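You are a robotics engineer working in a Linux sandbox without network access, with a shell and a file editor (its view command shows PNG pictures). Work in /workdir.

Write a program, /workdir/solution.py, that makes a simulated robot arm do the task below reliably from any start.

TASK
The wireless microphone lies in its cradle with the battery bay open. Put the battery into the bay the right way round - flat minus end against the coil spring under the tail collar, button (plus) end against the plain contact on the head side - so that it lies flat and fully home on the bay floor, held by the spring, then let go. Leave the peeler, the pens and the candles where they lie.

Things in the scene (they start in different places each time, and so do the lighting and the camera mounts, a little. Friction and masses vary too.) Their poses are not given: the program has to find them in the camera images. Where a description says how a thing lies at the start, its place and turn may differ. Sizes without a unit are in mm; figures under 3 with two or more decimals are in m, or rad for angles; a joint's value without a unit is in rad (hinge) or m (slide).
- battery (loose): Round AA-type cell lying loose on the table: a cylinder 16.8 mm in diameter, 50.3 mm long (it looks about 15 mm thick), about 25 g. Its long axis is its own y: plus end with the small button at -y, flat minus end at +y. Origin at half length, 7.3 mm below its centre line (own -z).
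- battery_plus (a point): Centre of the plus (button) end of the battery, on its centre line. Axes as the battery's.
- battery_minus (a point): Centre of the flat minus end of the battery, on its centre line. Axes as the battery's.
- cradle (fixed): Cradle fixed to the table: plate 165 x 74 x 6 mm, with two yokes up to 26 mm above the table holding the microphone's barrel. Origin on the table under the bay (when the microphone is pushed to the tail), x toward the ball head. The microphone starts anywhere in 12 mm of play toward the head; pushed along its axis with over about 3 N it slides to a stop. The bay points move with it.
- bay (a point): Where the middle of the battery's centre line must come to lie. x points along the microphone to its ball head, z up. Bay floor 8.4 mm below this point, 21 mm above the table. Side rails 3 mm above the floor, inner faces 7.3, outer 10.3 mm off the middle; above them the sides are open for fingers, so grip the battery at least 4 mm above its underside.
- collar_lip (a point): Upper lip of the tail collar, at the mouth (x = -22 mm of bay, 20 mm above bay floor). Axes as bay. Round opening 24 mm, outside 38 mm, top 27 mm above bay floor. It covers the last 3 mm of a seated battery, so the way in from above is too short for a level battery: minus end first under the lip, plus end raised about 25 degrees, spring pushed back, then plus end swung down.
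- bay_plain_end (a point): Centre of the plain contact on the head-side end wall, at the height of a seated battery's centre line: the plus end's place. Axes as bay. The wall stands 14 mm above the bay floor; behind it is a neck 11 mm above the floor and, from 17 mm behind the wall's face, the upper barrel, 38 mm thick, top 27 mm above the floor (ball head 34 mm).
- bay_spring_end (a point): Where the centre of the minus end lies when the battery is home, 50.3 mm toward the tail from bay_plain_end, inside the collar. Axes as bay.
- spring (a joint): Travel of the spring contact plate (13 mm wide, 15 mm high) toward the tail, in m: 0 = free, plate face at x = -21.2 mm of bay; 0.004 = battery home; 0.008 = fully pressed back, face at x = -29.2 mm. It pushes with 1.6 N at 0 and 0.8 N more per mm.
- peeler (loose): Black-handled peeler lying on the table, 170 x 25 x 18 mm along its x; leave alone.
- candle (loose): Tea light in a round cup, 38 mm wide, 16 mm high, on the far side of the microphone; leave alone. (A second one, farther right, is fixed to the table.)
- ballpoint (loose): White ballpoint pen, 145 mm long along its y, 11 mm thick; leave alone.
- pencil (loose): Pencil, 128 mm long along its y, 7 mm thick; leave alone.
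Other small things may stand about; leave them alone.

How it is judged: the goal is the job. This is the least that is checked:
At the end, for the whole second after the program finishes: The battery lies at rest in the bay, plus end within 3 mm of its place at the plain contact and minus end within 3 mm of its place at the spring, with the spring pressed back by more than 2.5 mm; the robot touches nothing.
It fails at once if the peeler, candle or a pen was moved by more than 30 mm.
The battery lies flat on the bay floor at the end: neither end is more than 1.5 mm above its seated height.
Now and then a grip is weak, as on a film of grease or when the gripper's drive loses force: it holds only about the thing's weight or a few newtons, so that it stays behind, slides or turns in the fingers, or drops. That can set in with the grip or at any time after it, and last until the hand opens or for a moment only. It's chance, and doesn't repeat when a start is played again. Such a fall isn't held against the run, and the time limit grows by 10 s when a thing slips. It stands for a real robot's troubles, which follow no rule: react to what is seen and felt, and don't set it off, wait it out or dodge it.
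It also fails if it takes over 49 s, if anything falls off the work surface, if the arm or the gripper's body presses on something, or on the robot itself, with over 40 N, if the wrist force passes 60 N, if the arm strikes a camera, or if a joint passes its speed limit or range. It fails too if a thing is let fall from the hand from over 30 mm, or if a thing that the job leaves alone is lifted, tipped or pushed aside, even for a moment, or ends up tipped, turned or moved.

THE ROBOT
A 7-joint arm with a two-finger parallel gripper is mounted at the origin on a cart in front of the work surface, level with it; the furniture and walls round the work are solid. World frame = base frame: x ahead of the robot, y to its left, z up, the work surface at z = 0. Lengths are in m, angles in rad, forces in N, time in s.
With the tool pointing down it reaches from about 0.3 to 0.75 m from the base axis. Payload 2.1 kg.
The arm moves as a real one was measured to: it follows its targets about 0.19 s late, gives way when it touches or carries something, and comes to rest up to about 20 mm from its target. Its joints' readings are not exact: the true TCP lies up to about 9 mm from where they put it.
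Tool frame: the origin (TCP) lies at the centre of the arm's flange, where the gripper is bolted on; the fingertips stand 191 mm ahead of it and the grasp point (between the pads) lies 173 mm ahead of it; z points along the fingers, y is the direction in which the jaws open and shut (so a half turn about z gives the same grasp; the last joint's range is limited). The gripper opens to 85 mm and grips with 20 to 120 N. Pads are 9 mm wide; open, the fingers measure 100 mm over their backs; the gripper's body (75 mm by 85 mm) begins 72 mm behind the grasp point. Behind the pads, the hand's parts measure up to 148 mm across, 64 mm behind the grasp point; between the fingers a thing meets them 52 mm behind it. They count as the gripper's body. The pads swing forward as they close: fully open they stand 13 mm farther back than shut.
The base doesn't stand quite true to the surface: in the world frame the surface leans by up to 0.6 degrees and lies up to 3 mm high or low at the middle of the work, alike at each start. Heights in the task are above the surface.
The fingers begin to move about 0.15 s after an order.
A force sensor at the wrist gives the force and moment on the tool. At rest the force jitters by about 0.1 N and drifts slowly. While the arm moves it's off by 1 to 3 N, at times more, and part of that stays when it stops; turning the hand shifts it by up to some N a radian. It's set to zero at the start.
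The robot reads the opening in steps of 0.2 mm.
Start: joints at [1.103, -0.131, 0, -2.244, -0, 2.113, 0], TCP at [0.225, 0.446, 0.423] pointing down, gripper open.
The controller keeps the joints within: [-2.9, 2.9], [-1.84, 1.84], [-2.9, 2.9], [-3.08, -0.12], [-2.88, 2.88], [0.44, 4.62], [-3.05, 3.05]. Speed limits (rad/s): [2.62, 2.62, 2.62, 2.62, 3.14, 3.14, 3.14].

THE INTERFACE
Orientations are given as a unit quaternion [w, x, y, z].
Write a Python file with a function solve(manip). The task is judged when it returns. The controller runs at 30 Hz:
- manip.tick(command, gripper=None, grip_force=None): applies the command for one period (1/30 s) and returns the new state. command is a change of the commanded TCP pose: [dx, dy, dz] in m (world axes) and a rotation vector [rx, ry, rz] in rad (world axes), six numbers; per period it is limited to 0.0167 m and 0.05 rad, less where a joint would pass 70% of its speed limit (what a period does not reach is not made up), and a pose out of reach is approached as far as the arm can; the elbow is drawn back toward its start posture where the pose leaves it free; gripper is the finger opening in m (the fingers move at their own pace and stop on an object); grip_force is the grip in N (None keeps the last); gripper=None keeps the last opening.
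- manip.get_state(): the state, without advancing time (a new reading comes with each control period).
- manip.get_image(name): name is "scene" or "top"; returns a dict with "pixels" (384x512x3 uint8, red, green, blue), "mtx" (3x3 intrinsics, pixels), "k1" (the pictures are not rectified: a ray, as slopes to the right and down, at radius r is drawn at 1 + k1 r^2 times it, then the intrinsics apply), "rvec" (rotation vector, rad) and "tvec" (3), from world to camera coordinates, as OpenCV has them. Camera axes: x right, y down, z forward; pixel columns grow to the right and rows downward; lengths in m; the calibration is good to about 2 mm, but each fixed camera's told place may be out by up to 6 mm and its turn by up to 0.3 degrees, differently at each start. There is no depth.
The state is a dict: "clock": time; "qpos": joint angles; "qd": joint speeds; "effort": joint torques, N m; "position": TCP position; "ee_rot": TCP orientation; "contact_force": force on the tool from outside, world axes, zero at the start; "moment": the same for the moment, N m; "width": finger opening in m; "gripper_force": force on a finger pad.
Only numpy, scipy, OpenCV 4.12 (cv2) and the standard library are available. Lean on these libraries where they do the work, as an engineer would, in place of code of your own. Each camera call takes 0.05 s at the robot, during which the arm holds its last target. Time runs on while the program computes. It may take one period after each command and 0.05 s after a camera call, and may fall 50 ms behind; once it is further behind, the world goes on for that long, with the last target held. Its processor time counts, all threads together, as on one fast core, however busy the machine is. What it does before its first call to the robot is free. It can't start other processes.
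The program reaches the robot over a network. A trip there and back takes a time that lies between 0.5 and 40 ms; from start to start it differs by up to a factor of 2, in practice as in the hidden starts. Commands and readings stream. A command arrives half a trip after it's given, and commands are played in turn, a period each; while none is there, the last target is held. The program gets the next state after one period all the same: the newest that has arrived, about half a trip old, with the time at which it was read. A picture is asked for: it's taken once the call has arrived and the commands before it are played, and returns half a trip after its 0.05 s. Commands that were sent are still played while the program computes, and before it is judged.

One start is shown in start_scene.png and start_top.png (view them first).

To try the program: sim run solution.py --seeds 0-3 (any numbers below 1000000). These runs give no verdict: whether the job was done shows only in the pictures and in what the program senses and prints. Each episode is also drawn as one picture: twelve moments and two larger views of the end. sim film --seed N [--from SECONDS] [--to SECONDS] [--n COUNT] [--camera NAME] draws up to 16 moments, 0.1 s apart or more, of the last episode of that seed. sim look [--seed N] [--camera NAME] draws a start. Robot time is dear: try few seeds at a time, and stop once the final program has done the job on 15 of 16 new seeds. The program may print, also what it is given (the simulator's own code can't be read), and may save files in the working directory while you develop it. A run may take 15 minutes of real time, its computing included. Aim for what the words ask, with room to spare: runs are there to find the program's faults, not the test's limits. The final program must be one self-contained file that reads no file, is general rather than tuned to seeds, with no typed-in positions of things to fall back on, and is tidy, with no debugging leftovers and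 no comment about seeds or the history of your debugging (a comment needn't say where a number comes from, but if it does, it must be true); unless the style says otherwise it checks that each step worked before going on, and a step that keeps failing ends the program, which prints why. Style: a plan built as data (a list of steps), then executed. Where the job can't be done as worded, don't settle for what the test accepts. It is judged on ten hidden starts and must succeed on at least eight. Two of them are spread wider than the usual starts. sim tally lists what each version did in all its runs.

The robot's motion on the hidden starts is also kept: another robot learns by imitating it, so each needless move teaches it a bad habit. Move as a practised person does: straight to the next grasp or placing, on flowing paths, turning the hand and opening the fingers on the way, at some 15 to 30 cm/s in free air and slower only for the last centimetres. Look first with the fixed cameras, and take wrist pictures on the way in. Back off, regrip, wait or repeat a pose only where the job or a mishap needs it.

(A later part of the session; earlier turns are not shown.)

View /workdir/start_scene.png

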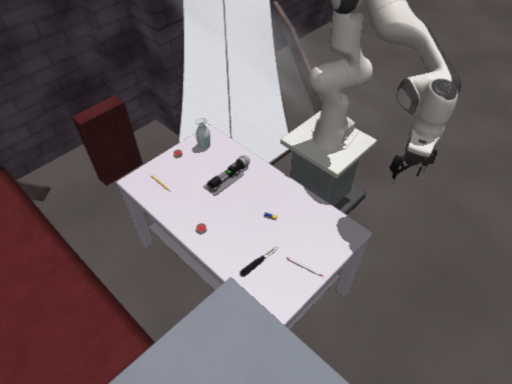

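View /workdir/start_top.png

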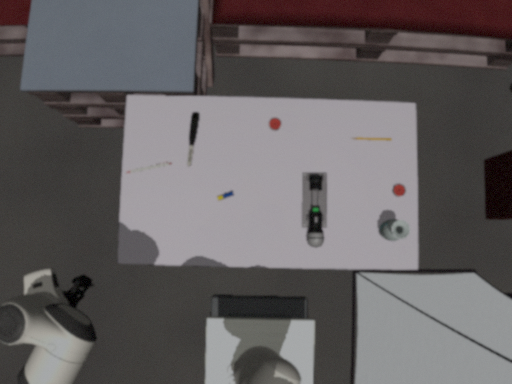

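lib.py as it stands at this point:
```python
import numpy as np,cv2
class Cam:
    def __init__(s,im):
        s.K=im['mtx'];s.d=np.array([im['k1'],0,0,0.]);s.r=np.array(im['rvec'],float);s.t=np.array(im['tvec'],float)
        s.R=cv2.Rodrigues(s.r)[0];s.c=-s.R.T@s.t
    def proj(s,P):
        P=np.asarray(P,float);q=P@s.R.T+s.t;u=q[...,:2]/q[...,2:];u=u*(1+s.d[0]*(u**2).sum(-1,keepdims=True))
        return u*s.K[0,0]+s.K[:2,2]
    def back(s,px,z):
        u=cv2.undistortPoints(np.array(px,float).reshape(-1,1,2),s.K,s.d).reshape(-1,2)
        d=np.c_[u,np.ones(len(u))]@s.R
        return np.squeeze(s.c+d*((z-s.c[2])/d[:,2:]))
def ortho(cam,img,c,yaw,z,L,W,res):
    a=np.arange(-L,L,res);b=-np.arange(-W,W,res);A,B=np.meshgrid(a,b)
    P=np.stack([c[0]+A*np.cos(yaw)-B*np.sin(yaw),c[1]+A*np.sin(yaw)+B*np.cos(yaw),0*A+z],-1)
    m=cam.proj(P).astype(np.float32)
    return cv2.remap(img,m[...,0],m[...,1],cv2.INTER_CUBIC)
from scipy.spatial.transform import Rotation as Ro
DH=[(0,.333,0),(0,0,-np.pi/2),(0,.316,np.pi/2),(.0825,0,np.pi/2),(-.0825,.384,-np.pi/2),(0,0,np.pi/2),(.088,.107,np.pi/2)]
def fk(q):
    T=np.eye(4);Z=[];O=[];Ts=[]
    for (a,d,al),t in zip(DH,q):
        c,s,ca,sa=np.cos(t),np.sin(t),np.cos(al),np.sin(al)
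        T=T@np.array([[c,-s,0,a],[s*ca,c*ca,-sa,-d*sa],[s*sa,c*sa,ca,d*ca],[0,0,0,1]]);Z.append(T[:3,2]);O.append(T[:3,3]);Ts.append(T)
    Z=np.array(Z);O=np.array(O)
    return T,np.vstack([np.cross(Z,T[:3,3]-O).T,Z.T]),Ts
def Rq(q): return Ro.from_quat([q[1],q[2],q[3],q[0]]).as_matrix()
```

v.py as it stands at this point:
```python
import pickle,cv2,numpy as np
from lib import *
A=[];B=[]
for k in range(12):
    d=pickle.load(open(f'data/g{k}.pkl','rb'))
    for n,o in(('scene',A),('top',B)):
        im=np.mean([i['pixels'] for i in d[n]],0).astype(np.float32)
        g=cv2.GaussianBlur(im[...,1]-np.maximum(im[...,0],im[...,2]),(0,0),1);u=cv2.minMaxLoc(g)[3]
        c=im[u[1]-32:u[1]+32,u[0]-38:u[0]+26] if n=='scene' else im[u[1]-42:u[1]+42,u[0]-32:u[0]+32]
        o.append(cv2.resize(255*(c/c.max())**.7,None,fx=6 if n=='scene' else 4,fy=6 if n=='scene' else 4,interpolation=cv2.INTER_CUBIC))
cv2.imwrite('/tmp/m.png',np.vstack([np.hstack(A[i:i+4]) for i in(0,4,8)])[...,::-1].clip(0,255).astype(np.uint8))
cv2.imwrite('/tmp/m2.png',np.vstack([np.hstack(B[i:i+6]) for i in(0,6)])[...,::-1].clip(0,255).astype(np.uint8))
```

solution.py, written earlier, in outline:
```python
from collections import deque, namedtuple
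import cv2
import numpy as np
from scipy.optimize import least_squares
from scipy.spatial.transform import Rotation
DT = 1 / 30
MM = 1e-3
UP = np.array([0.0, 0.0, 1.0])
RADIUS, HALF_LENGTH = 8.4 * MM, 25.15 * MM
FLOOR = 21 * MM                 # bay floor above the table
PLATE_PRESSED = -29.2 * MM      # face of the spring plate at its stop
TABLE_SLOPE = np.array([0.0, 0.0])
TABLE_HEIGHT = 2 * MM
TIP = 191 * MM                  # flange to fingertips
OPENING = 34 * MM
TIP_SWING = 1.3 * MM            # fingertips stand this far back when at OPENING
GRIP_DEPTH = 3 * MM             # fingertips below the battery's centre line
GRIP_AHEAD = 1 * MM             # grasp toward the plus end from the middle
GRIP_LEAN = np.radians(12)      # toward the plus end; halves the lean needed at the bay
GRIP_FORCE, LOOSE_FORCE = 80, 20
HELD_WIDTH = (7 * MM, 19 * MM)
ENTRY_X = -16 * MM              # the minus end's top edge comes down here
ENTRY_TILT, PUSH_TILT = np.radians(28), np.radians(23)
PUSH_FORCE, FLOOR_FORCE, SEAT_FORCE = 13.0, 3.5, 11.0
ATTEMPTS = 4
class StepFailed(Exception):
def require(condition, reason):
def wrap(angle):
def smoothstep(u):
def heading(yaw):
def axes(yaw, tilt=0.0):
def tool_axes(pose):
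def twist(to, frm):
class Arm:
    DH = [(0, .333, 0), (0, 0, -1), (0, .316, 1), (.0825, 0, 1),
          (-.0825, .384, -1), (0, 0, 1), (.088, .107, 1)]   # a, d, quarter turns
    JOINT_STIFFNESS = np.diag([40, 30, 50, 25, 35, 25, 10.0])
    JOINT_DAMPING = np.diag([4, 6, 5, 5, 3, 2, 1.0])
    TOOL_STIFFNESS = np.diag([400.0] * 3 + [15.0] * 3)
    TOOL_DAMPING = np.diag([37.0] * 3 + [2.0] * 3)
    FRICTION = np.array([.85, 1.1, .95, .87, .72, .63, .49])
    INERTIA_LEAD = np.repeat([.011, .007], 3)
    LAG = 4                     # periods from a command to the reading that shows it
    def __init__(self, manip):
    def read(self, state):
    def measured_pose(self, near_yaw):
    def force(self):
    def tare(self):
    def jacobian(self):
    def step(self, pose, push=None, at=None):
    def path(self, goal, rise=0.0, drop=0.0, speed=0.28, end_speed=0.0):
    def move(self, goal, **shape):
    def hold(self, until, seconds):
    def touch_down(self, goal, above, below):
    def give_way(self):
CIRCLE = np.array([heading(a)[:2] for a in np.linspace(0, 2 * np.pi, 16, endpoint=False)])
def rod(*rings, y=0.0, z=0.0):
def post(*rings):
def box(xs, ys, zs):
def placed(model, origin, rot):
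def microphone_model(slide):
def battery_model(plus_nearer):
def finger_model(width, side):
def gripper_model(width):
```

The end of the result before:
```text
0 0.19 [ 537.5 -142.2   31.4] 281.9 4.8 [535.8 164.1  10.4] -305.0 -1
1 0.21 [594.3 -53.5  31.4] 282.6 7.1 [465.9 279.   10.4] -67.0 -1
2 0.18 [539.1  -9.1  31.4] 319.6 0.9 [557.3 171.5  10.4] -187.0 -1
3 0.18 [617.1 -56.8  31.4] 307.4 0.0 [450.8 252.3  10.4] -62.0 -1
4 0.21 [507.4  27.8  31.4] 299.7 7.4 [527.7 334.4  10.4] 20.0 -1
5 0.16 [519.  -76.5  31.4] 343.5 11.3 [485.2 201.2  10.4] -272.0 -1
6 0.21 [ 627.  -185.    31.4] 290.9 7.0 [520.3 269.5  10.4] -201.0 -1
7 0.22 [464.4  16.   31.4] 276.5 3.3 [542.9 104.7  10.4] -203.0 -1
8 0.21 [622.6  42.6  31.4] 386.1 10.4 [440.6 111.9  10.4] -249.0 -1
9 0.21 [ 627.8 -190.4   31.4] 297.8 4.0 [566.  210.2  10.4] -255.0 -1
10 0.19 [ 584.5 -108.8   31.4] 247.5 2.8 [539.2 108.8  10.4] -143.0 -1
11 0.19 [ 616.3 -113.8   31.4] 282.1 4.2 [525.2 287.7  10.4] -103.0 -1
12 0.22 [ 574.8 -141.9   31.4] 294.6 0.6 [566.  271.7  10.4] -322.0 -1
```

```bash
cd /workdir; cat > show.py <<'E'
import pickle,sys,numpy as np
from lib import *
np.set_printoptions(precision=1,suppress=True,linewidth=220,floatmode='fixed')
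d=pickle.load(open(f'data/r{sys.argv[1]}.pkl','rb'));stride=int(sys.argv[2]);only=sys.argv[3:]
J=[s for s in d['snaps'] if 'bay' in s[3]][-1][3];Rb=Ro.from_euler('z',J['bay_yaw']).as_matrix();L=d['log']
for i,(n,pose,s,c,f0) in enumerate(L):
    if i%stride or (only and n not in only):continue
    R=Rq(s['ee_rot']);tip=s['position']+.191*R[:,2];ref=L[max(i-3,0)][1];Rr=Ro.from_euler('xyz',[np.pi,ref[4],ref[3]]).as_matrix()
    b=n not in('reach','grasp');B=Rb if b else np.eye(3)
    print('%5.2f %-7s'%(s['clock'],n),(tip-b*J['bay'])@B*1e3,'err',(tip-ref[:3])@B*1e3,np.degrees(Ro.from_matrix(R@Rr.T).as_rotvec()@B),'F',(s['contact_force']-f0)@B,'w%.1f g%.0f'%(s['width']*1e3,s['gripper_force']))
for n,t,tip,j in d['snaps']:print(n,'%.1f'%t,{k:(np.round(j[k]*m,2).tolist()) for k,m in(('shift',1),('table',1e3),('bay',1e3),('grip',1e3),('lean',57.3),('slide',1e3)) if k in j})
E
sim run dev.py --seeds 0-0; python3 show.py 0 2
```

```text
seed 0: ran (10.3 s, 0.16 s of it while the program computed)
  peaks (forces smoothed over 0.04 s; joint_speed as a share of its limit): {'wrist_N': 16.03, 'joint_speed': 0.67}
  printed:
    could not push the spring back: the battery caught before the spring was pressed
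    r0 survey:0.1 reach:3.4 grasp:5.4 carry:7.4 aim:7.4 lower:8.0 push:9.0
seed 0 drawn, picture: /workdir/pics/film_15_0.png
1 run
 0.31 reach   [225.1 445.7 229.8] err [-0.0  0.0  0.0] [ 0.0 -0.0  0.0] F [ 0.1 -0.1 -0.0] w85.5 g0
 0.38 reach   [225.2 445.7 229.9] err [0.0 0.0 0.0] [ 0.0 -0.0  0.0] F [-0.0 -0.1  0.1] w85.5 g0
 0.44 reach   [225.2 445.5 229.7] err [-0.0 -0.0 -0.0] [-0.0  0.0  0.0] F [-0.4  0.2  0.4] w84.9 g0
 0.51 reach   [226.0 444.7 229.0] err [-0.0 -0.1 -0.5] [-0.0  0.0 -0.0] F [-0.8  0.7  0.1] w75.8 g0
 0.57 reach   [228.5 443.3 227.1] err [ 0.5  0.2 -1.6] [ 0.0  0.1 -0.1] F [-1.3  1.4 -0.7] w65.7 g0
 0.64 reach   [232.5 440.4 224.3] err [ 1.0  0.4 -2.9] [ 0.1  0.1 -0.2] F [-0.5  1.8  0.4] w55.7 g0
 0.71 reach   [238.0 435.8 221.2] err [ 1.5  0.3 -4.1] [ 0.1  0.2 -0.3] F [-1.2  0.1  0.5] w45.8 g0
 0.78 reach   [245.1 429.6 218.0] err [ 2.1  0.0 -4.6] [ 0.0  0.2 -0.4] F [-0.7  0.5  1.0] w35.8 g0
 0.84 reach   [253.3 422.1 214.8] err [ 2.5 -0.4 -4.5] [-0.0  0.2 -0.4] F [ 1.2 -0.9  0.1] w34.0 g0
 0.91 reach   [262.1 414.0 211.7] err [ 2.7 -0.7 -4.0] [-0.0  0.2 -0.5] F [ 1.9 -1.4 -1.0] w34.0 g0
 0.97 reach   [270.6 405.9 208.7] err [ 2.4 -0.9 -3.2] [-0.1  0.2 -0.4] F [ 1.2 -1.6 -0.4] w34.0 g0
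 1.04 reach   [278.9 398.0 205.6] err [ 1.8 -0.9 -2.5] [-0.1  0.2 -0.3] F [ 3.3 -0.6  0.9] w34.0 g0
 1.11 reach   [287.1 390.2 202.3] err [ 1.2 -0.7 -2.1] [-0.0  0.1 -0.2] F [ 3.5 -1.2  0.2] w34.0 g0
 1.18 reach   [295.4 382.3 198.6] err [ 0.7 -0.7 -1.9] [-0.0  0.1 -0.1] F [ 3.8 -3.0  0.4] w34.0 g0
 1.24 reach   [304.0 374.2 194.6] err [ 0.5 -0.9 -1.9] [-0.0  0.1 -0.1] F [ 3.2 -1.7  0.0] w34.0 g0
 1.31 reach   [312.5 365.8 190.9] err [ 0.1 -1.4 -1.7] [-0.0  0.1 -0.2] F [ 2.5 -2.5 -0.4] w34.0 g0
 1.38 reach   [320.9 357.3 187.3] err [-0.2 -2.0 -1.2] [-0.0  0.1 -0.2] F [ 4.5 -2.3 -0.7] w34.0 g0
 1.44 reach   [329.4 349.2 183.6] err [-0.5 -2.3 -0.9] [-0.0  0.0 -0.2] F [ 4.9 -5.7  0.2] w34.0 g0
 1.51 reach   [338.1 341.5 179.5] err [-0.5 -2.0 -0.9] [-0.0  0.0 -0.2] F [ 5.9 -4.3  0.0] w34.0 g0
 1.57 reach   [346.9 334.1 175.0] err [-0.5 -1.6 -1.3] [-0.1  0.1 -0.2] F [ 4.5 -4.9  0.3] w34.0 g0
 1.64 reach   [355.5 326.5 170.1] err [-0.5 -1.3 -2.0] [-0.1  0.1 -0.2] F [ 5.9 -5.6  2.5] w34.0 g0
 1.71 reach   [363.9 318.7 165.1] err [-0.9 -1.3 -2.8] [-0.1  0.1 -0.2] F [ 6.1 -5.9  0.2] w34.0 g0
 1.77 reach   [372.3 310.8 160.3] err [-1.2 -1.4 -3.2] [-0.2  0.2 -0.1] F [ 4.7 -5.7 -0.2] w34.0 g0
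 1.84 reach   [380.7 302.9 156.0] err [-1.4 -1.5 -3.2] [-0.2  0.2 -0.1] F [ 5.5 -7.6  0.2] w34.0 g0
 1.91 reach   [389.4 295.2 151.9] err [-1.4 -1.4 -2.9] [-0.2  0.2 -0.1] F [ 5.6 -8.6  0.9] w34.0 g0
 1.98 reach   [398.1 287.5 147.9] err [-1.4 -1.3 -2.4] [-0.2  0.2 -0.2] F [ 4.8 -9.7  0.8] w34.0 g0
 2.04 reach   [406.7 279.8 143.7] err [-1.4 -1.3 -2.0] [-0.2  0.2 -0.2] F [ 5.8 -8.9  0.5] w34.0 g0
 2.11 reach   [415.3 272.1 139.3] err [-1.4 -1.3 -1.7] [-0.1  0.2 -0.2] F [ 4.3 -9.4  1.2] w34.0 g0
 2.17 reach   [423.8 264.5 134.7] err [-1.4 -1.1 -1.6] [-0.1  0.2 -0.2] F [  2.7 -10.1   1.0] w34.0 g0
 2.24 reach   [432.5 257.1 129.8] err [-1.3 -0.9 -1.7] [-0.0  0.2 -0.2] F [  4.1 -11.4   1.3] w34.0 g0
 2.31 reach   [441.2 249.8 124.7] err [-1.1 -0.5 -1.9] [ 0.1  0.1 -0.1] F [ 3.1 -9.9  2.3] w34.0 g0
 2.38 reach   [449.6 242.3 119.3] err [-1.1 -0.4 -2.2] [ 0.1  0.1 -0.1] F [  1.8 -11.8   1.0] w34.0 g0
 2.44 reach   [457.9 234.3 113.9] err [-1.3 -0.9 -2.3] [-0.0  0.1 -0.1] F [  2.4 -10.6  -0.2] w34.0 g0
 2.51 reach   [466.4 226.0 108.7] err [-1.2 -1.6 -2.3] [-0.2  0.1 -0.0] F [  0.8 -13.0   0.0] w34.0 g0
 2.58 reach   [475.0 218.0 103.4] err [-0.9 -2.1 -2.0] [-0.3 -0.0 -0.0] F [  0.8 -12.6   1.6] w34.0 g0
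 2.64 reach   [483.1 210.7  97.9] err [-1.0 -2.0 -1.9] [-0.3  0.0 -0.1] F [  0.9 -12.6   0.9] w34.0 g0
 2.71 reach   [491.0 203.7  92.0] err [-1.2 -1.7 -1.7] [-0.2  0.1 -0.1] F [  0.2 -11.8   0.3] w34.0 g0
 2.77 reach   [498.9 196.7  85.9] err [-1.3 -1.5 -1.6] [-0.2  0.1 -0.2] F [  1.0 -12.1  -0.4] w34.0 g0
 2.84 reach   [506.7 189.6  79.4] err [-1.3 -1.5 -1.5] [-0.2  0.1 -0.2] F [ -0.8 -13.2   1.7] w34.0 g0
 2.91 reach   [514.3 182.7  72.3] err [-1.4 -1.6 -1.5] [-0.2  0.1 -0.2] F [ -0.5 -13.8   1.2] w34.0 g0
 2.98 reach   [521.4 176.3  64.7] err [-1.3 -1.7 -1.5] [-0.2  0.0 -0.1] F [ -0.8 -13.6   1.8] w34.0 g0
 3.04 reach   [527.3 170.8  56.7] err [-1.3 -1.9 -2.0] [-0.3  0.0  0.1] F [ -1.7 -13.6   2.6] w34.0 g0
 3.11 reach   [531.3 166.8  48.9] err [-1.4 -2.2 -2.7] [-0.4  0.0  0.2] F [ -0.8 -12.4   1.1] w34.0 g0
 3.17 reach   [533.5 164.6  41.9] err [-1.6 -2.2 -3.7] [-0.4  0.1  0.3] F [ -2.5 -13.7   0.2] w34.0 g0
 3.24 reach   [534.2 164.0  36.5] err [-2.0 -1.8 -4.6] [-0.5  0.2  0.3] F [ -2.4 -13.5   1.0] w34.0 g0
 3.31 reach   [534.4 164.2  33.4] err [-2.1 -1.4 -5.1] [-0.5  0.2  0.4] F [ -2.6 -13.4   0.5] w34.0 g0
 3.43 grasp   [535.0 164.8  33.2] err [-1.5 -0.8 -4.4] [-0.5  0.2  0.5] F [-0.8  0.6  0.9] w34.0 g0
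 3.50 grasp   [535.8 165.0  33.9] err [-0.7 -0.6 -3.5] [-0.4  0.1  0.5] F [-0.5  0.9  0.6] w34.0 g0
 3.57 grasp   [536.3 164.9  34.2] err [-0.3 -0.6 -3.0] [-0.3  0.1  0.4] F [-0.6  0.5  0.7] w34.0 g0
 3.63 grasp   [536.7 164.4  34.0] err [-0.8 -0.8 -2.1] [-0.2  0.2  0.3] F [-1.3  0.5  0.3] w34.0 g0
 3.70 grasp   [537.8 163.7  33.0] err [-1.6 -0.9 -0.5] [-0.1  0.2  0.2] F [-1.1  0.4  1.4] w34.0 g0
 3.77 grasp   [540.0 162.9  30.2] err [-2.0 -0.8  0.8] [-0.1  0.2  0.0] F [-0.7  0.3  1.6] w34.0 g0
 3.83 grasp   [542.9 162.0  25.5] err [-2.0 -0.7  1.2] [-0.1  0.2 -0.1] F [0.0 0.3 1.5] w34.0 g0
 3.90 grasp   [545.2 161.0  19.8] err [-2.1 -0.9  0.5] [-0.2  0.2 -0.2] F [-0.1  0.0 -0.0] w34.0 g0
 3.97 grasp   [546.3 160.2  14.2] err [-2.3 -1.3 -0.9] [-0.3  0.2 -0.2] F [-0.6  0.3  0.1] w34.0 g0
 4.03 grasp   [546.5 160.1   9.6] err [-2.6 -1.2 -2.5] [-0.3  0.3 -0.2] F [-1.0  0.7  0.6] w34.0 g0
 4.10 grasp   [546.5 160.6   6.7] err [-2.8 -0.6 -3.6] [-0.3  0.4 -0.1] F [-0.5  0.3  0.2] w34.0 g0
 4.17 grasp   [546.7 160.9   5.4] err [-2.6 -0.4 -3.5] [-0.2  0.4 -0.1] F [-3.9 -0.2  8.1] w34.0 g4
 4.23 grasp   [547.1 160.9   5.7] err [-2.2 -0.4 -1.7] [-0.2  0.4 -0.1] F [-2.1  0.5  2.3] w34.0 g1
 4.30 grasp   [547.1 160.8   5.7] err [ 0.6 -0.2 -0.2] [-0.2  0.4 -0.1] F [-1.2  0.9  2.7] w34.0 g1
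 4.37 grasp   [547.1 160.6   6.0] err [ 0.6 -0.5 -0.8] [-0.3  0.3  0.1] F [-0.8  0.8  0.2] w34.0 g0
 4.43 grasp   [547.0 159.8   6.6] err [ 0.5 -1.3 -1.9] [-0.4  0.2  0.3] F [-0.8  0.7  0.5] w34.0 g0
 4.50 grasp   [546.6 159.6   7.4] err [ 0.1 -1.4 -2.9] [-0.4  0.2  0.3] F [-0.4  0.5  0.7] w34.0 g0
 4.57 grasp   [546.2 160.0   8.0] err [-0.3 -1.1 -3.3] [-0.3  0.2  0.2] F [-0.3  0.5  0.7] w34.0 g0
 4.63 grasp   [545.6 160.6   8.0] err [-0.9 -0.5 -3.4] [-0.2  0.2  0.1] F [-0.5  0.7  0.5] w34.0 g0
 4.70 grasp   [545.4 161.1   8.2] err [-1.1  0.0 -3.3] [-0.1  0.2  0.0] F [-0.8  0.6  0.5] w34.0 g0
 4.77 grasp   [545.6 161.1   8.5] err [-0.9  0.1 -2.9] [-0.0  0.2 -0.0] F [-0.8  0.1  0.5] w34.0 g0
 4.83 grasp   [546.0 161.1   9.0] err [-0.6  0.0 -2.5] [-0.0  0.2 -0.0] F [-0.6  0.5  0.4] w34.0 g0
 4.90 grasp   [546.4 160.5   9.4] err [-0.1 -0.5 -2.0] [-0.1  0.1  0.1] F [-0.4  0.4  0.6] w34.0 g0
 4.97 grasp   [546.7 160.1   9.6] err [ 0.1 -0.9 -1.8] [-0.2  0.1  0.3] F [-0.5  0.6  0.7] w34.0 g0
 5.03 grasp   [546.6 160.4   9.7] err [ 0.1 -0.7 -1.7] [-0.2  0.1  0.3] F [-0.6  0.5  0.4] w34.0 g0
 5.10 grasp   [546.5 160.8   9.7] err [-0.0 -0.3 -1.8] [-0.1  0.1  0.1] F [-0.9  0.5  0.2] w34.0 g0
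 5.17 grasp   [546.2 161.3   9.4] err [-0.4  0.3 -2.0] [0.0 0.1 0.0] F [-1.0 -0.1  0.3] w34.0 g0
 5.23 grasp   [546.1 161.5   9.4] err [-0.4  0.4 -2.1] [ 0.1  0.1 -0.1] F [-0.7  0.3  0.7] w29.3 g0
 5.30 grasp   [546.2 161.3   9.5] err [-0.3  0.2 -2.0] [ 0.0  0.1 -0.1] F [-0.3  0.4  0.5] w19.3 g0
 5.37 grasp   [546.6 161.2  10.0] err [ 0.1  0.1 -1.4] [-0.0  0.0  0.0] F [-0.4  0.7  0.6] w11.0 g83
 5.43 carry   [ 102.0 -286.7  -28.5] err [-0.4 -0.1 -0.9] [0.1 0.1 0.2] F [ 0.8 -0.4  0.3] w11.0 g80
 5.50 carry   [ 102.0 -286.8  -28.4] err [-0.4 -0.2 -0.8] [0.1 0.0 0.2] F [ 0.8 -0.0  0.1] w11.0 g80
 5.57 carry   [ 102.1 -286.7  -28.3] err [-0.3 -0.1 -1.3] [0.1 0.0 0.2] F [ 0.6 -0.0 -0.0] w11.0 g80
 5.63 carry   [ 102.5 -286.3  -26.8] err [ 0.1  0.2 -2.2] [ 0.3 -0.1  0.1] F [ 1.3 -0.7 -0.8] w11.0 g80
 5.70 carry   [ 102.4 -286.1  -23.1] err [ 0.2 -0.2 -3.1] [ 0.3 -0.2  0.1] F [ 0.4 -0.7 -0.5] w11.0 g80
 5.77 carry   [ 101.3 -284.8  -16.6] err [-0.1 -1.0 -3.8] [ 0.2 -0.2  0.2] F [-0.5 -1.2 -0.7] w11.0 g80
 5.83 carry   [  99.2 -280.9   -7.6] err [-0.7 -1.7 -3.8] [ 0.1 -0.3  0.3] F [-0.6 -1.4 -0.9] w11.0 g80
 5.90 carry   [  95.9 -273.2    2.8] err [-1.4 -2.1 -3.0] [-0.1 -0.4  0.3] F [-0.8 -0.5  1.0] w11.0 g80
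 5.97 carry   [  91.3 -261.3   13.2] err [-2.3 -1.1 -1.5] [-0.1 -0.4  0.4] F [-2.6 -2.5  2.0] w11.0 g80
 6.03 carry   [  85.9 -246.0   22.6] err [-3.5  1.4  0.1] [ 0.1 -0.3  0.4] F [-1.9 -1.2  0.7] w11.0 g80
 6.10 carry   [  81.0 -229.9   30.4] err [-3.8  4.0  1.5] [ 0.4 -0.2  0.2] F [-2.5 -1.9  1.0] w11.0 g80
 6.17 carry   [  78.2 -215.6   36.1] err [-2.1  4.4  1.8] [ 0.2 -0.3 -0.0] F [-1.7 -0.2  0.8] w11.0 g80
 6.23 carry   [  75.6 -202.1   40.3] err [0.2 3.6 1.6] [ 0.0 -0.6 -0.2] F [-1.7 -0.6 -0.1] w11.0 g80
 6.30 carry   [  72.3 -188.7   43.7] err [1.7 2.7 1.3] [-0.1 -0.6 -0.3] F [-2.2 -0.1 -0.6] w11.0 g80
 6.37 carry   [  67.7 -175.0   46.4] err [1.8 1.8 0.8] [-0.1 -0.4 -0.3] F [-2.8 -1.6 -1.3] w11.0 g80
 6.43 carry   [  61.3 -161.2   48.4] err [0.3 0.9 0.3] [-0.1  0.2 -0.2] F [-3.6 -2.7 -1.4] w11.0 g80
 6.50 carry   [  56.2 -145.7   49.4] err [ 0.1  1.7 -0.8] [ 0.1  0.5 -0.2] F [-2.8 -2.2 -2.5] w11.0 g80
 6.57 carry   [  52.8 -129.6   50.8] err [ 1.6  3.1 -1.0] [ 0.5  0.5 -0.1] F [-3.4 -1.6 -2.1] w11.0 g80
 6.63 carry   [  48.6 -114.3   52.5] err [ 2.4  3.6 -0.4] [ 0.8  0.4 -0.1] F [-4.4 -3.9 -1.7] w11.0 g80
 6.70 carry   [ 43.4 -99.6  54.2] err [2.1 3.5 0.7] [ 0.9  0.4 -0.1] F [-7.2 -5.1 -0.3] w11.0 g80
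 6.77 carry   [ 37.7 -85.4  55.3] err [1.4 2.8 1.6] [ 0.9  0.5 -0.0] F [-5.5 -4.8 -2.1] w11.0 g80
 6.83 carry   [ 31.9 -71.3  55.4] err [0.5 2.0 2.1] [ 0.8  0.6 -0.0] F [-6.5 -5.2 -0.8] w11.0 g80
 6.90 carry   [ 26.5 -58.1  54.4] err [-0.0  0.5  2.1] [ 0.5  0.7 -0.1] F [-4.9 -6.0  0.3] w11.0 g80
 6.97 carry   [ 21.2 -45.6  52.2] err [-0.4 -1.7  1.7] [-0.0  0.7 -0.4] F [-5.8 -6.8 -1.5] w11.0 g80
 7.03 carry   [ 16.0 -32.3  48.7] err [-1.1 -2.2  0.9] [-0.2  0.8 -0.5] F [-7.2 -6.1 -1.3] w11.0 g80
 7.10 carry   [ 11.3 -19.3  44.0] err [-1.8 -1.0 -0.2] [ 0.0  1.0 -0.5] F [-6.5 -7.7 -1.1] w11.0 g80
 7.17 carry   [ 8.0 -9.3 38.4] err [-2.0 -0.0 -1.6] [ 0.2  1.0 -0.5] F [-5.8 -8.6 -0.5] w11.0 g80
 7.23 carry   [ 6.4 -3.5 32.3] err [-1.8  0.0 -2.8] [ 0.1  0.9 -0.6] F [-5.6 -8.6 -3.1] w11.0 g80
 7.30 carry   [ 6.2 -1.6 27.1] err [-1.2 -0.5 -3.9] [ 0.0  0.8 -0.6] F [-5.6 -8.1 -3.8] w11.0 g80
 7.37 carry   [ 6.6 -1.7 24.0] err [-0.6 -1.1 -4.5] [-0.0  0.6 -0.6] F [-5.4 -9.1 -3.6] w11.0 g80
 7.49 lower   [ 6.2 -2.3 24.3] err [-1.0 -1.6 -3.4] [-0.0  0.4 -0.4] F [ 0.4 -0.6  1.1] w11.0 g80
 7.56 lower   [ 5.3 -1.9 25.4] err [-1.9 -1.3 -2.3] [-0.0  0.5 -0.3] F [-0.2 -0.8  0.9] w11.0 g80
 7.62 lower   [ 5.2 -1.1 25.2] err [-2.3 -0.5 -1.0] [ 0.0  0.5 -0.2] F [ 0.1 -0.7  1.0] w11.0 g80
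 7.69 lower   [ 6.3 -0.3 23.2] err [-1.9  0.1  1.0] [ 0.0  0.3 -0.2] F [ 0.6 -0.6  2.0] w11.0 g80
 7.76 lower   [ 7.1  0.3 18.5] err [-1.7  0.5  2.0] [ 0.0  0.3 -0.2] F [ 0.7 -0.5  1.6] w11.0 g80
 7.83 lower   [ 8.0  0.4 13.1] err [-1.1  0.4  1.8] [-0.0  0.3 -0.2] F [ 0.4 -0.8  0.1] w11.0 g80
 7.89 lower   [8.7 0.2 8.9] err [-0.4  0.2  0.6] [-0.0  0.2 -0.2] F [ 0.3 -0.9  0.6] w11.0 g80
 7.96 lower   [8.8 0.1 6.2] err [-0.4  0.1 -0.5] [-0.0  0.1 -0.2] F [ 0.7 -0.4  1.3] w11.0 g80
 8.03 push    [ 8.9 -0.0  5.0] err [-0.3 -0.0 -0.2] [-0.0  0.1 -0.1] F [1.0 0.1 4.9] w11.0 g81
 8.09 push    [ 8.7 -0.1  5.1] err [-0.5 -0.1  1.3] [-0.0  0.1 -0.1] F [ 0.9 -0.3  4.8] w11.0 g81
 8.16 push    [8.7 0.0 5.1] err [-0.4  0.0 -0.2] [-0.0  0.1 -0.1] F [ 0.7 -0.2  4.6] w11.0 g81
 8.22 push    [8.1 0.0 5.1] err [-0.4  0.0 -0.2] [ 0.0  0.1 -0.1] F [ 2.0 -0.2  5.1] w11.0 g81
 8.29 push    [ 5.1 -0.1  5.1] err [-2.2 -0.1 -0.1] [ 0.0  0.3 -0.0] F [ 0.8 -0.4  3.4] w11.0 g81
 8.36 push    [ 1.3 -0.2  5.1] err [-4.5 -0.2  0.1] [-0.0  0.6 -0.0] F [2.8 0.7 4.0] w11.0 g81
 8.43 push    [-0.3 -0.3  4.8] err [-4.3 -0.3 -0.2] [-0.0  0.5 -0.1] F [3.8 0.1 5.3] w11.0 g81
 8.49 push    [-2.4 -0.3  4.8] err [-4.3 -0.3  0.1] [-0.0  0.3 -0.1] F [ 3.8 -0.4  4.4] w11.0 g81
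 8.56 push    [-3.2 -0.3  4.8] err [-3.0 -0.3  0.3] [-0.0 -0.1 -0.0] F [ 6.4 -0.6  4.6] w11.0 g81
 8.62 push    [-3.4 -0.2  4.6] err [-1.0 -0.2  0.2] [ 0.0 -0.6  0.0] F [ 8.5 -0.1  6.8] w11.0 g81
 8.69 push    [-3.6 -0.3  4.4] err [ 0.9 -0.3  0.1] [ 0.0 -0.9  0.1] F [10.4 -0.3  7.2] w11.0 g81
 8.76 push    [-3.9 -0.3  4.6] err [ 2.4 -0.3  0.6] [ 0.0 -0.9  0.1] F [11.8 -0.8  5.4] w11.0 g81
 8.82 push    [-4.2 -0.3  5.0] err [ 3.6 -0.3  1.0] [-0.0 -0.8  0.1] F [14.3 -0.4  3.8] w11.0 g80
 8.89 push    [-4.5 -0.4  5.1] err [ 4.5 -0.4  1.3] [-0.0 -0.7  0.1] F [15.8  0.1  4.1] w11.0 g80
 8.96 push    [-4.6 -0.4  5.0] err [ 5.0 -0.4  1.2] [-0.1 -0.5  0.1] F [16.2 -0.0  4.3] w11.0 g80
survey 0.1 {'shift': [0.0, 0.0], 'table': 2.0, 'bay': [537.18, -142.57, 31.4], 'slide': 5.48}
reach 3.4 {'shift': [3.28, -1.42], 'table': 2.0, 'bay': [537.18, -142.57, 31.4], 'grip': [1.0, 0.0, -3.0], 'lean': 12.0, 'slide': 5.48}
grasp 5.4 {'shift': [3.28, -1.42], 'table': 6.04, 'bay': [537.18, -142.57, 31.4], 'grip': [-3.42, 0.0, -4.4], 'lean': 12.05, 'slide': 5.48}
carry 7.4 {'shift': [3.28, -1.42], 'table': 6.04, 'bay': [553.49, -143.27, 35.44], 'grip': [-3.42, 0.0, -4.4], 'lean': 12.05, 'slide': 5.48}
aim 7.4 {'shift': [2.88, -1.15], 'table': 6.04, 'bay': [551.42, -143.24, 35.44], 'grip': [-3.42, 0.0, -4.4], 'lean': 12.05, 'slide': 5.48}
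lower 8.0 {'shift': [2.88, -1.15], 'table': 6.04, 'bay': [551.42, -143.24, 39.06], 'grip': [-3.42, 0.0, -4.4], 'lean': 12.05, 'slide': 5.48}
push 9.0 {'shift': [2.88, -1.15], 'table': 6.04, 'bay': [551.42, -143.24, 39.06], 'grip': [-3.42, 0.0, -4.4], 'lean': 12.05, 'slide': 5.48}
```

```bash
cd /workdir; cat > ov.py <<'E'
import pickle,sys,numpy as np,cv2,solution as S
np.set_printoptions(precision=2,suppress=True,linewidth=200)
class M:
    def __init__(s,e):s.e=e
    def get_state(s):return s.e['state'] or s.e['before']
    def get_image(s,n):return s.e['im']
def outline(o,v,model,px,H,Z,col):
    for m,p in model:
        u=(v.project(p)-np.round(px)+H+.5)*Z-.5;cv2.polylines(o,[cv2.convexHull(u.astype(np.int32))],True,col,1)
if __name__=='__main__':
  rows=[]
  for r in sys.argv[1:]:
    d=pickle.load(open(f'data/r{r}.pkl','rb'));row=[]
    for e in d['ims']:
        if e['step'] not in('reach','aim','verify'):continue
        J=[s for s in d['snaps'] if s[0]==e['step'] and s[1]>=M(e).get_state()['clock']-1e-6][0][3]
        v=S.View(M(e),'scene');a=S.Arm(M(e));v.shift=J['shift'];H=20;Z=12;px=v.project(a.tip+[0,0,.01 if e['step']!='verify' else -.04])
        o=cv2.resize(255*(v.crop(px,H)/255)**.7,None,fx=Z,fy=Z,interpolation=cv2.INTER_CUBIC).clip(0,255).astype(np.uint8)
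        outline(o,v,S.placed(S.gripper_model(a.state['width'])[2:],*a.flange),px,H,Z,(255,0,0))
        if e['step']=='aim':
            s=J['sense'];R=a.flange[1]@np.diag([1,-1,-1])@S.axes(0,s*J['lean'])@S.axes((s<0)*np.pi);c=a.tip-R@J['grip']
            outline(o,v,S.placed(S.battery_model(False),c,R),px,H,Z,(255,255,255))
        if e['step']!='reach':outline(o,v,S.placed(S.microphone_model(J['slide'])[4:],J['bay']-[0,0,.0294],S.axes(J['bay_yaw'])),px,H,Z,(0,255,255))
        row.append(o)
    rows.append(np.hstack((row+[row[0]*0]*3)[:3]))
  cv2.imwrite('/tmp/m.png',np.vstack(rows)[...,::-1])
E
python3 ov.py 0
```

View /tmp/m.png

View /workdir/pics/film_15_0.png

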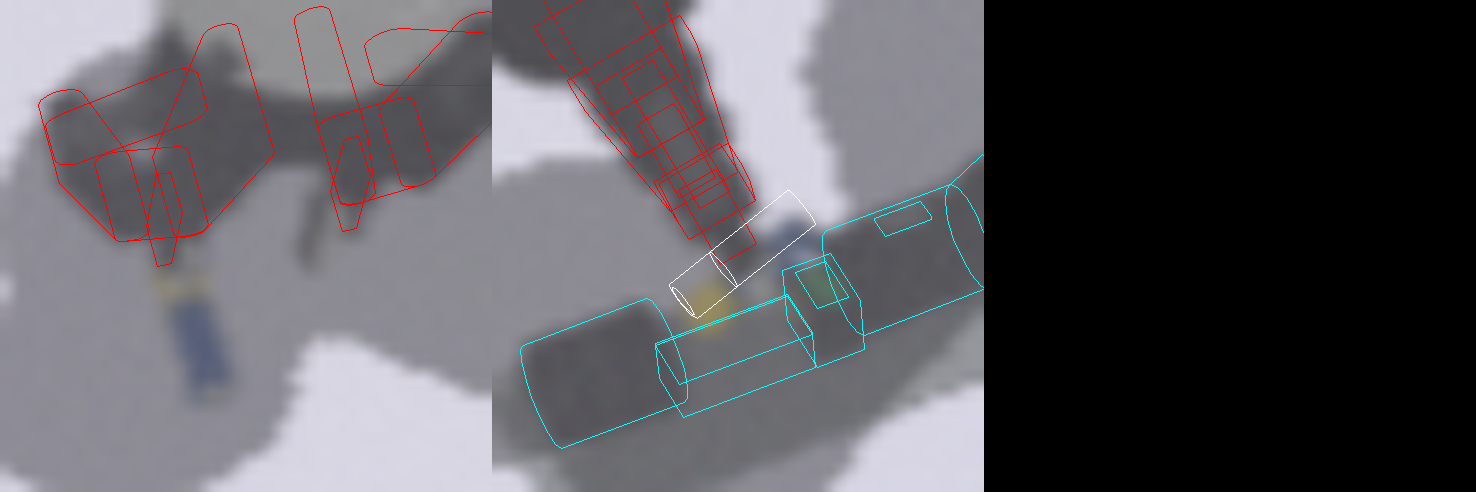

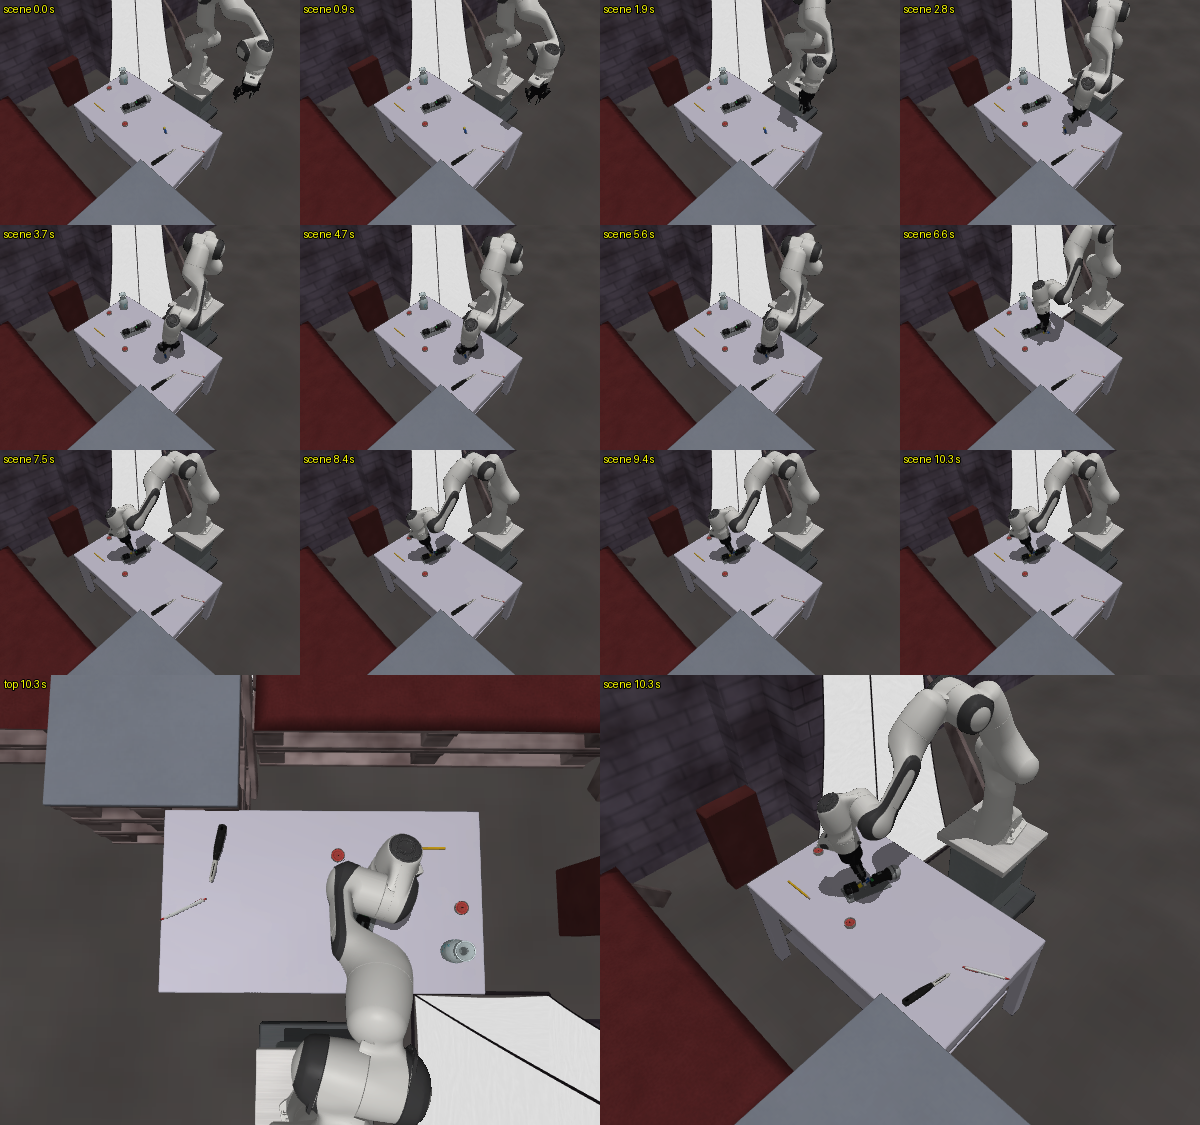

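```bash
cd /workdir; cat > v.py <<'E'
from ov import *
log,ims=pickle.load(open('data/ex1.pkl','rb'));d=pickle.load(open('data/r0.pkl','rb'))
E=[dict(im=a,state=s) for a,b,s in ims[5:9]]+[e for e in d['ims'] if e['step'] in('reach','aim')]
row=[]
for k,e in enumerate(E):
    v=S.View(M(e),'scene');a=S.Arm(M(e));sh,W=S.register_hand(v,a,8);print(sh,W.ravel(),a.state['qpos'],a.state['clock'],e.get('before',{}).get('clock'));v.shift=sh
    H=25;Z=10;px=v.project(a.tip-.06*a.flange[1][:,2])
    o=cv2.resize(255*(v.crop(px,H)/200).clip(0,1)**.7,None,fx=Z,fy=Z,interpolation=cv2.INTER_CUBIC).clip(0,255).astype(np.uint8)
    T=cv2.resize(v.draw(S.placed(S.gripper_model(a.state['width']),*a.flange),px,H,1)[...,0],None,fx=Z,fy=Z,interpolation=cv2.INTER_CUBIC);o[abs(T-.5)<.03]=(255,0,0)
    R=a.flange[1]@np.diag([1,-1,-1])@(S.axes(0) if k<4 else S.axes(0,-.21)@S.axes(np.pi));c=a.tip-R@([-.0045,0,-.0054] if k<4 else [-.0034,0,-.0044])
    if k!=4:outline(o,v,S.placed(S.battery_model(False),c,R),px,H,Z,(255,255,255))
    row.append(o)
cv2.imwrite('/tmp/m.png',np.vstack([np.hstack(row[:3]),np.hstack(row[3:])])[...,::-1])
E
python3 v.py
```

View /tmp/m.png

```text
[ 3.07 -1.53] [ 6.99 -0.4  -0.4   7.  ] [ 0.32  0.41 -0.02 -2.18  0.02  2.6  -0.72] 20.3583 None
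[ 3.18 -1.42] [ 8.21 -0.56 -0.56  7.71] [ 0.31  0.31 -0.02 -2.18  0.02  2.51 -0.72] 21.7833 None
[ 3.18 -1.67] [11.46 -0.81 -0.81  3.36] [ 0.16  0.18 -0.19 -2.31  0.04  2.49  0.21] 24.0 None
[ 2.72 -1.28] [ 7.56 -3.03 -3.03  4.05] [ 0.05  0.2  -0.1  -2.17  0.1   2.    0.2 ] 25.7167 None
[ 3.28 -1.42] [8.1  1.51 1.51 8.05] [ 0.57  0.47 -0.23 -1.99 -0.04  2.27  2.53] 3.4 3.3417
[ 2.93 -1.08] [ 8.72 -3.57 -3.57  4.08] [-0.21  0.49 -0.05 -1.83  0.05  2.05  0.05] 7.425 7.3667
```

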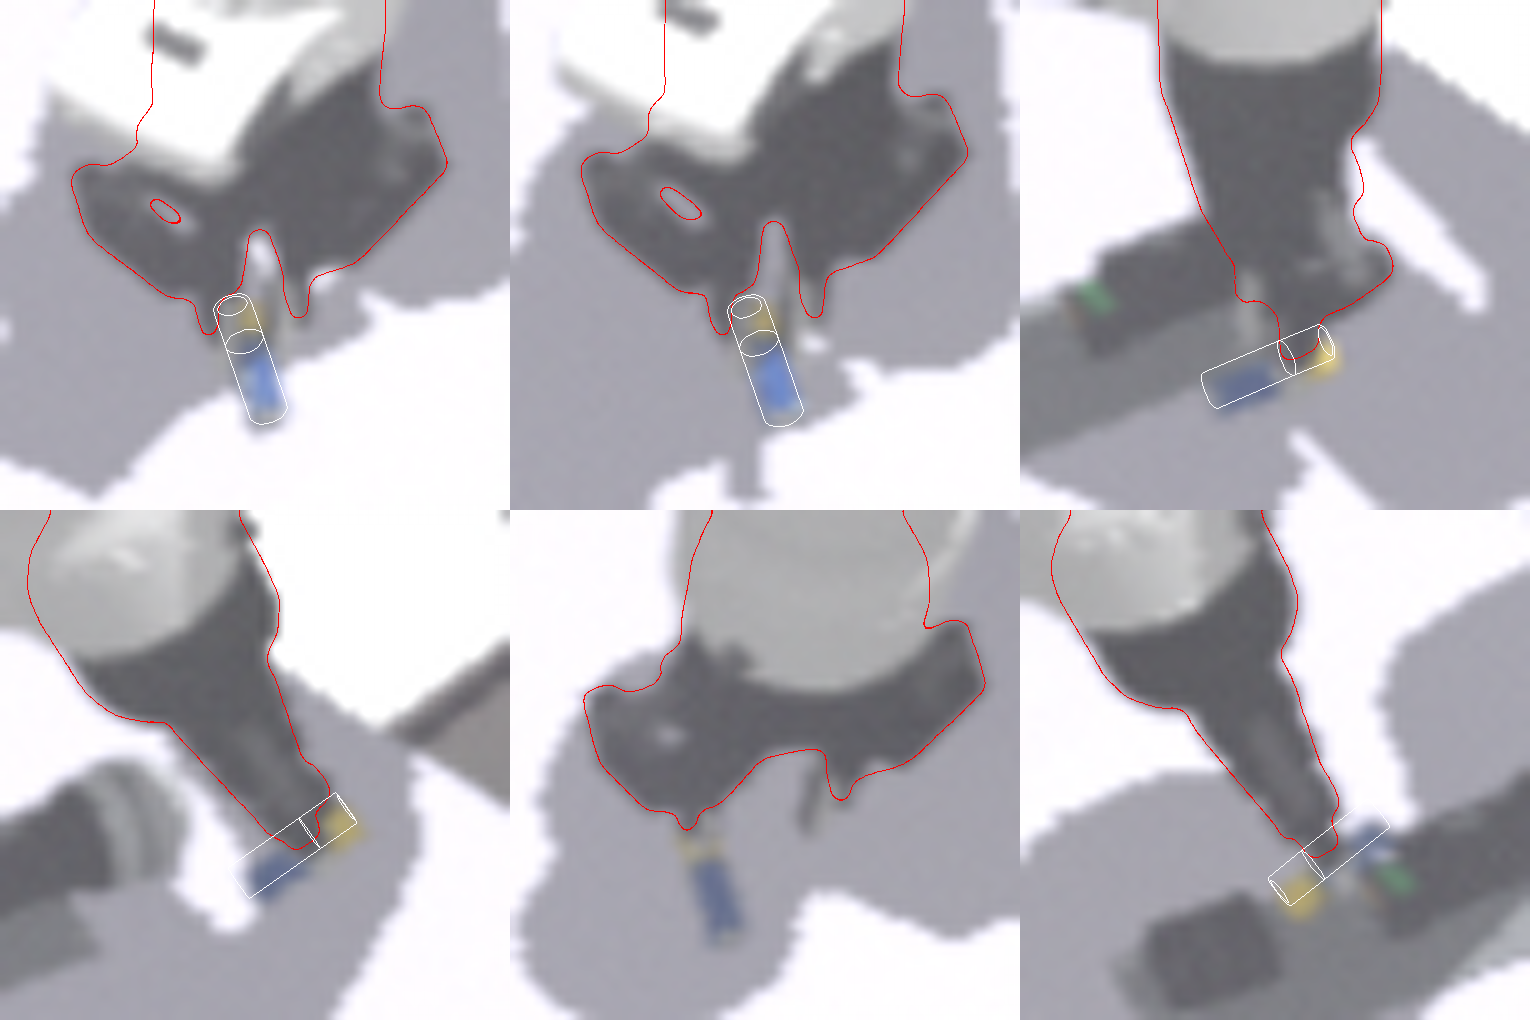

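```bash
cd /workdir; cat > v.py <<'E'
from ov import *
from solution import *
log,ims=pickle.load(open('data/ex1.pkl','rb'));d=pickle.load(open('data/r0.pkl','rb'))
E=[dict(im=a,state=s) for a,b,s in ims[5:9]]+[e for e in d['ims'] if e['step'] in('aim',)]
def reg(view,arm,pw,er,reach=3):
    half, zoom, width = 28, 20, arm.state["width"]
    pixel = view.project(arm.flange[0] + .09 * arm.flange[1][:, 2])
    pale = WRIST_MODEL + finger_model(width, 1) + finger_model(width, -1)
    black, masked = (view.draw(placed(model, *arm.flange), pixel, half, 1)[..., 0] for model in(gripper_model(width), [(1, points) for _, points in pale]))
    black=black**er
    edges = gradient(black) * (1 - np.clip(3 * blur(masked, .8), 0, 1))[..., None]
    seen = gradient((view.crop(pixel, half + reach).mean(axis=2)/100)**pw)
    score = cv2.resize(-cv2.matchTemplate(seen, edges, cv2.TM_CCORR), None, fx=zoom, fy=zoom,interpolation=cv2.INTER_LANCZOS4)
    return view.shift+(np.array(cv2.minMaxLoc(score)[3]) + .5) / zoom - .5 - reach
for k,e in enumerate(E):
    v=S.View(M(e),'scene');a=S.Arm(M(e));v.shift=np.array([3.,-1]);print([reg(v,a,pw,er) for pw,er in((.5,1),(1,1),(2,1),(.5,2),(.5,4),(1,2))])
    R=a.flange[1]@np.diag([1,-1,-1])@(S.axes(0) if k<4 else S.axes(0,-.21)@S.axes(np.pi));c=a.tip-R@([-.0045,0,-.0054] if k<4 else [-.0034,0,-.0044])
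    px=v.project(c);seen=v.chroma(px,14);side=np.sign((v.origin-c)@a.flange[1][:,1]);w=a.state['width']
    front=placed([(0,p) for _,p in gripper_model(w)]+finger_model(w,side),*a.flange)
    def res(x):
        v.shift=np.array([3.,-1])+(x-1)/4;return battery_mismatch(v,px,seen,c,R,front)
    x=solve_for(res,np.ones(2),10);res(x);print('   batt',v.shift)
    def res(x):
        v.shift=np.array([3.,-1])+(x[:2]-1)/4;return battery_mismatch(v,px,seen,c+R[:,0]*(x[2]-1)/1e3,R,front)
    x=solve_for(res,np.ones(3),10);res(x);print('   batt3',v.shift,x[2]-1)
# edge profile symmetry
e=E[0];v=S.View(M(e),'scene');print(v.pixels[255:262,150:170,1].astype(int))
E
python3 v.py
```

```text
[array([ 3.08, -1.48]), array([ 3.12, -1.42]), array([ 3.12, -1.33]), array([ 3.17, -1.12]), array([ 3.22, -0.88]), array([ 3.17, -1.08])]
   batt [ 3.34 -1.09]
   batt3 [ 3.37 -1.18] 0.5268090720302503
[array([ 3.17, -1.38]), array([ 3.17, -1.33]), array([ 3.22, -1.27]), array([ 3.28, -1.12]), array([ 3.33, -0.92]), array([ 3.28, -1.08])]
   batt [ 3.48 -0.87]
   batt3 [3.7  0.13] -5.72188192342044
[array([ 3.12, -1.67]), array([ 3.08, -1.73]), array([ 2.92, -2.08]), array([ 3.17, -1.33]), array([ 3.17, -0.98]), array([ 3.12, -1.33])]
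   batt [ 3.17 -0.65]
   batt3 [ 3.33 -0.74] 0.9196944079452032
[array([ 2.78, -1.23]), array([ 2.83, -1.12]), array([ 2.92, -1.02]), array([ 3.03, -0.92]), array([ 3.28, -0.58]), array([ 3.08, -0.83])]
   batt [ 3.44 -0.19]
   batt3 [3.24 0.01] -1.4754171682515786
[array([ 2.92, -1.02]), array([ 2.97, -0.98]), array([ 3.17, -0.73]), array([ 3.12, -0.67]), array([ 3.47, -0.08]), array([ 3.28, -0.47])]
   batt [3.71 0.46]
   batt3 [3.68 0.44] 0.03697020256402972
[[78 78 79 79 77 78 78 79 80 78 79 78 79 81 79 81 79 80 79 80]
 [78 78 77 78 78 79 79 79 78 79 78 78 79 80 80 80 80 81 79 80]
 [77 77 78 77 78 78 78 78 78 78 79 79 78 80 79 79 80 80 80 80]
 [78 77 78 77 78 77 79 80 80 80 78 79 79 80 79 80 80 79 81 79]
 [77 78 78 78 79 78 78 79 80 78 80 80 80 80 79 78 78 80 80 78]
 [78 77 78 76 78 78 78 78 78 79 77 78 78 79 78 79 80 79 80 79]
 [78 77 78 79 77 77 78 77 77 78 78 77 78 79 78 79 80 79 79 80]]
```

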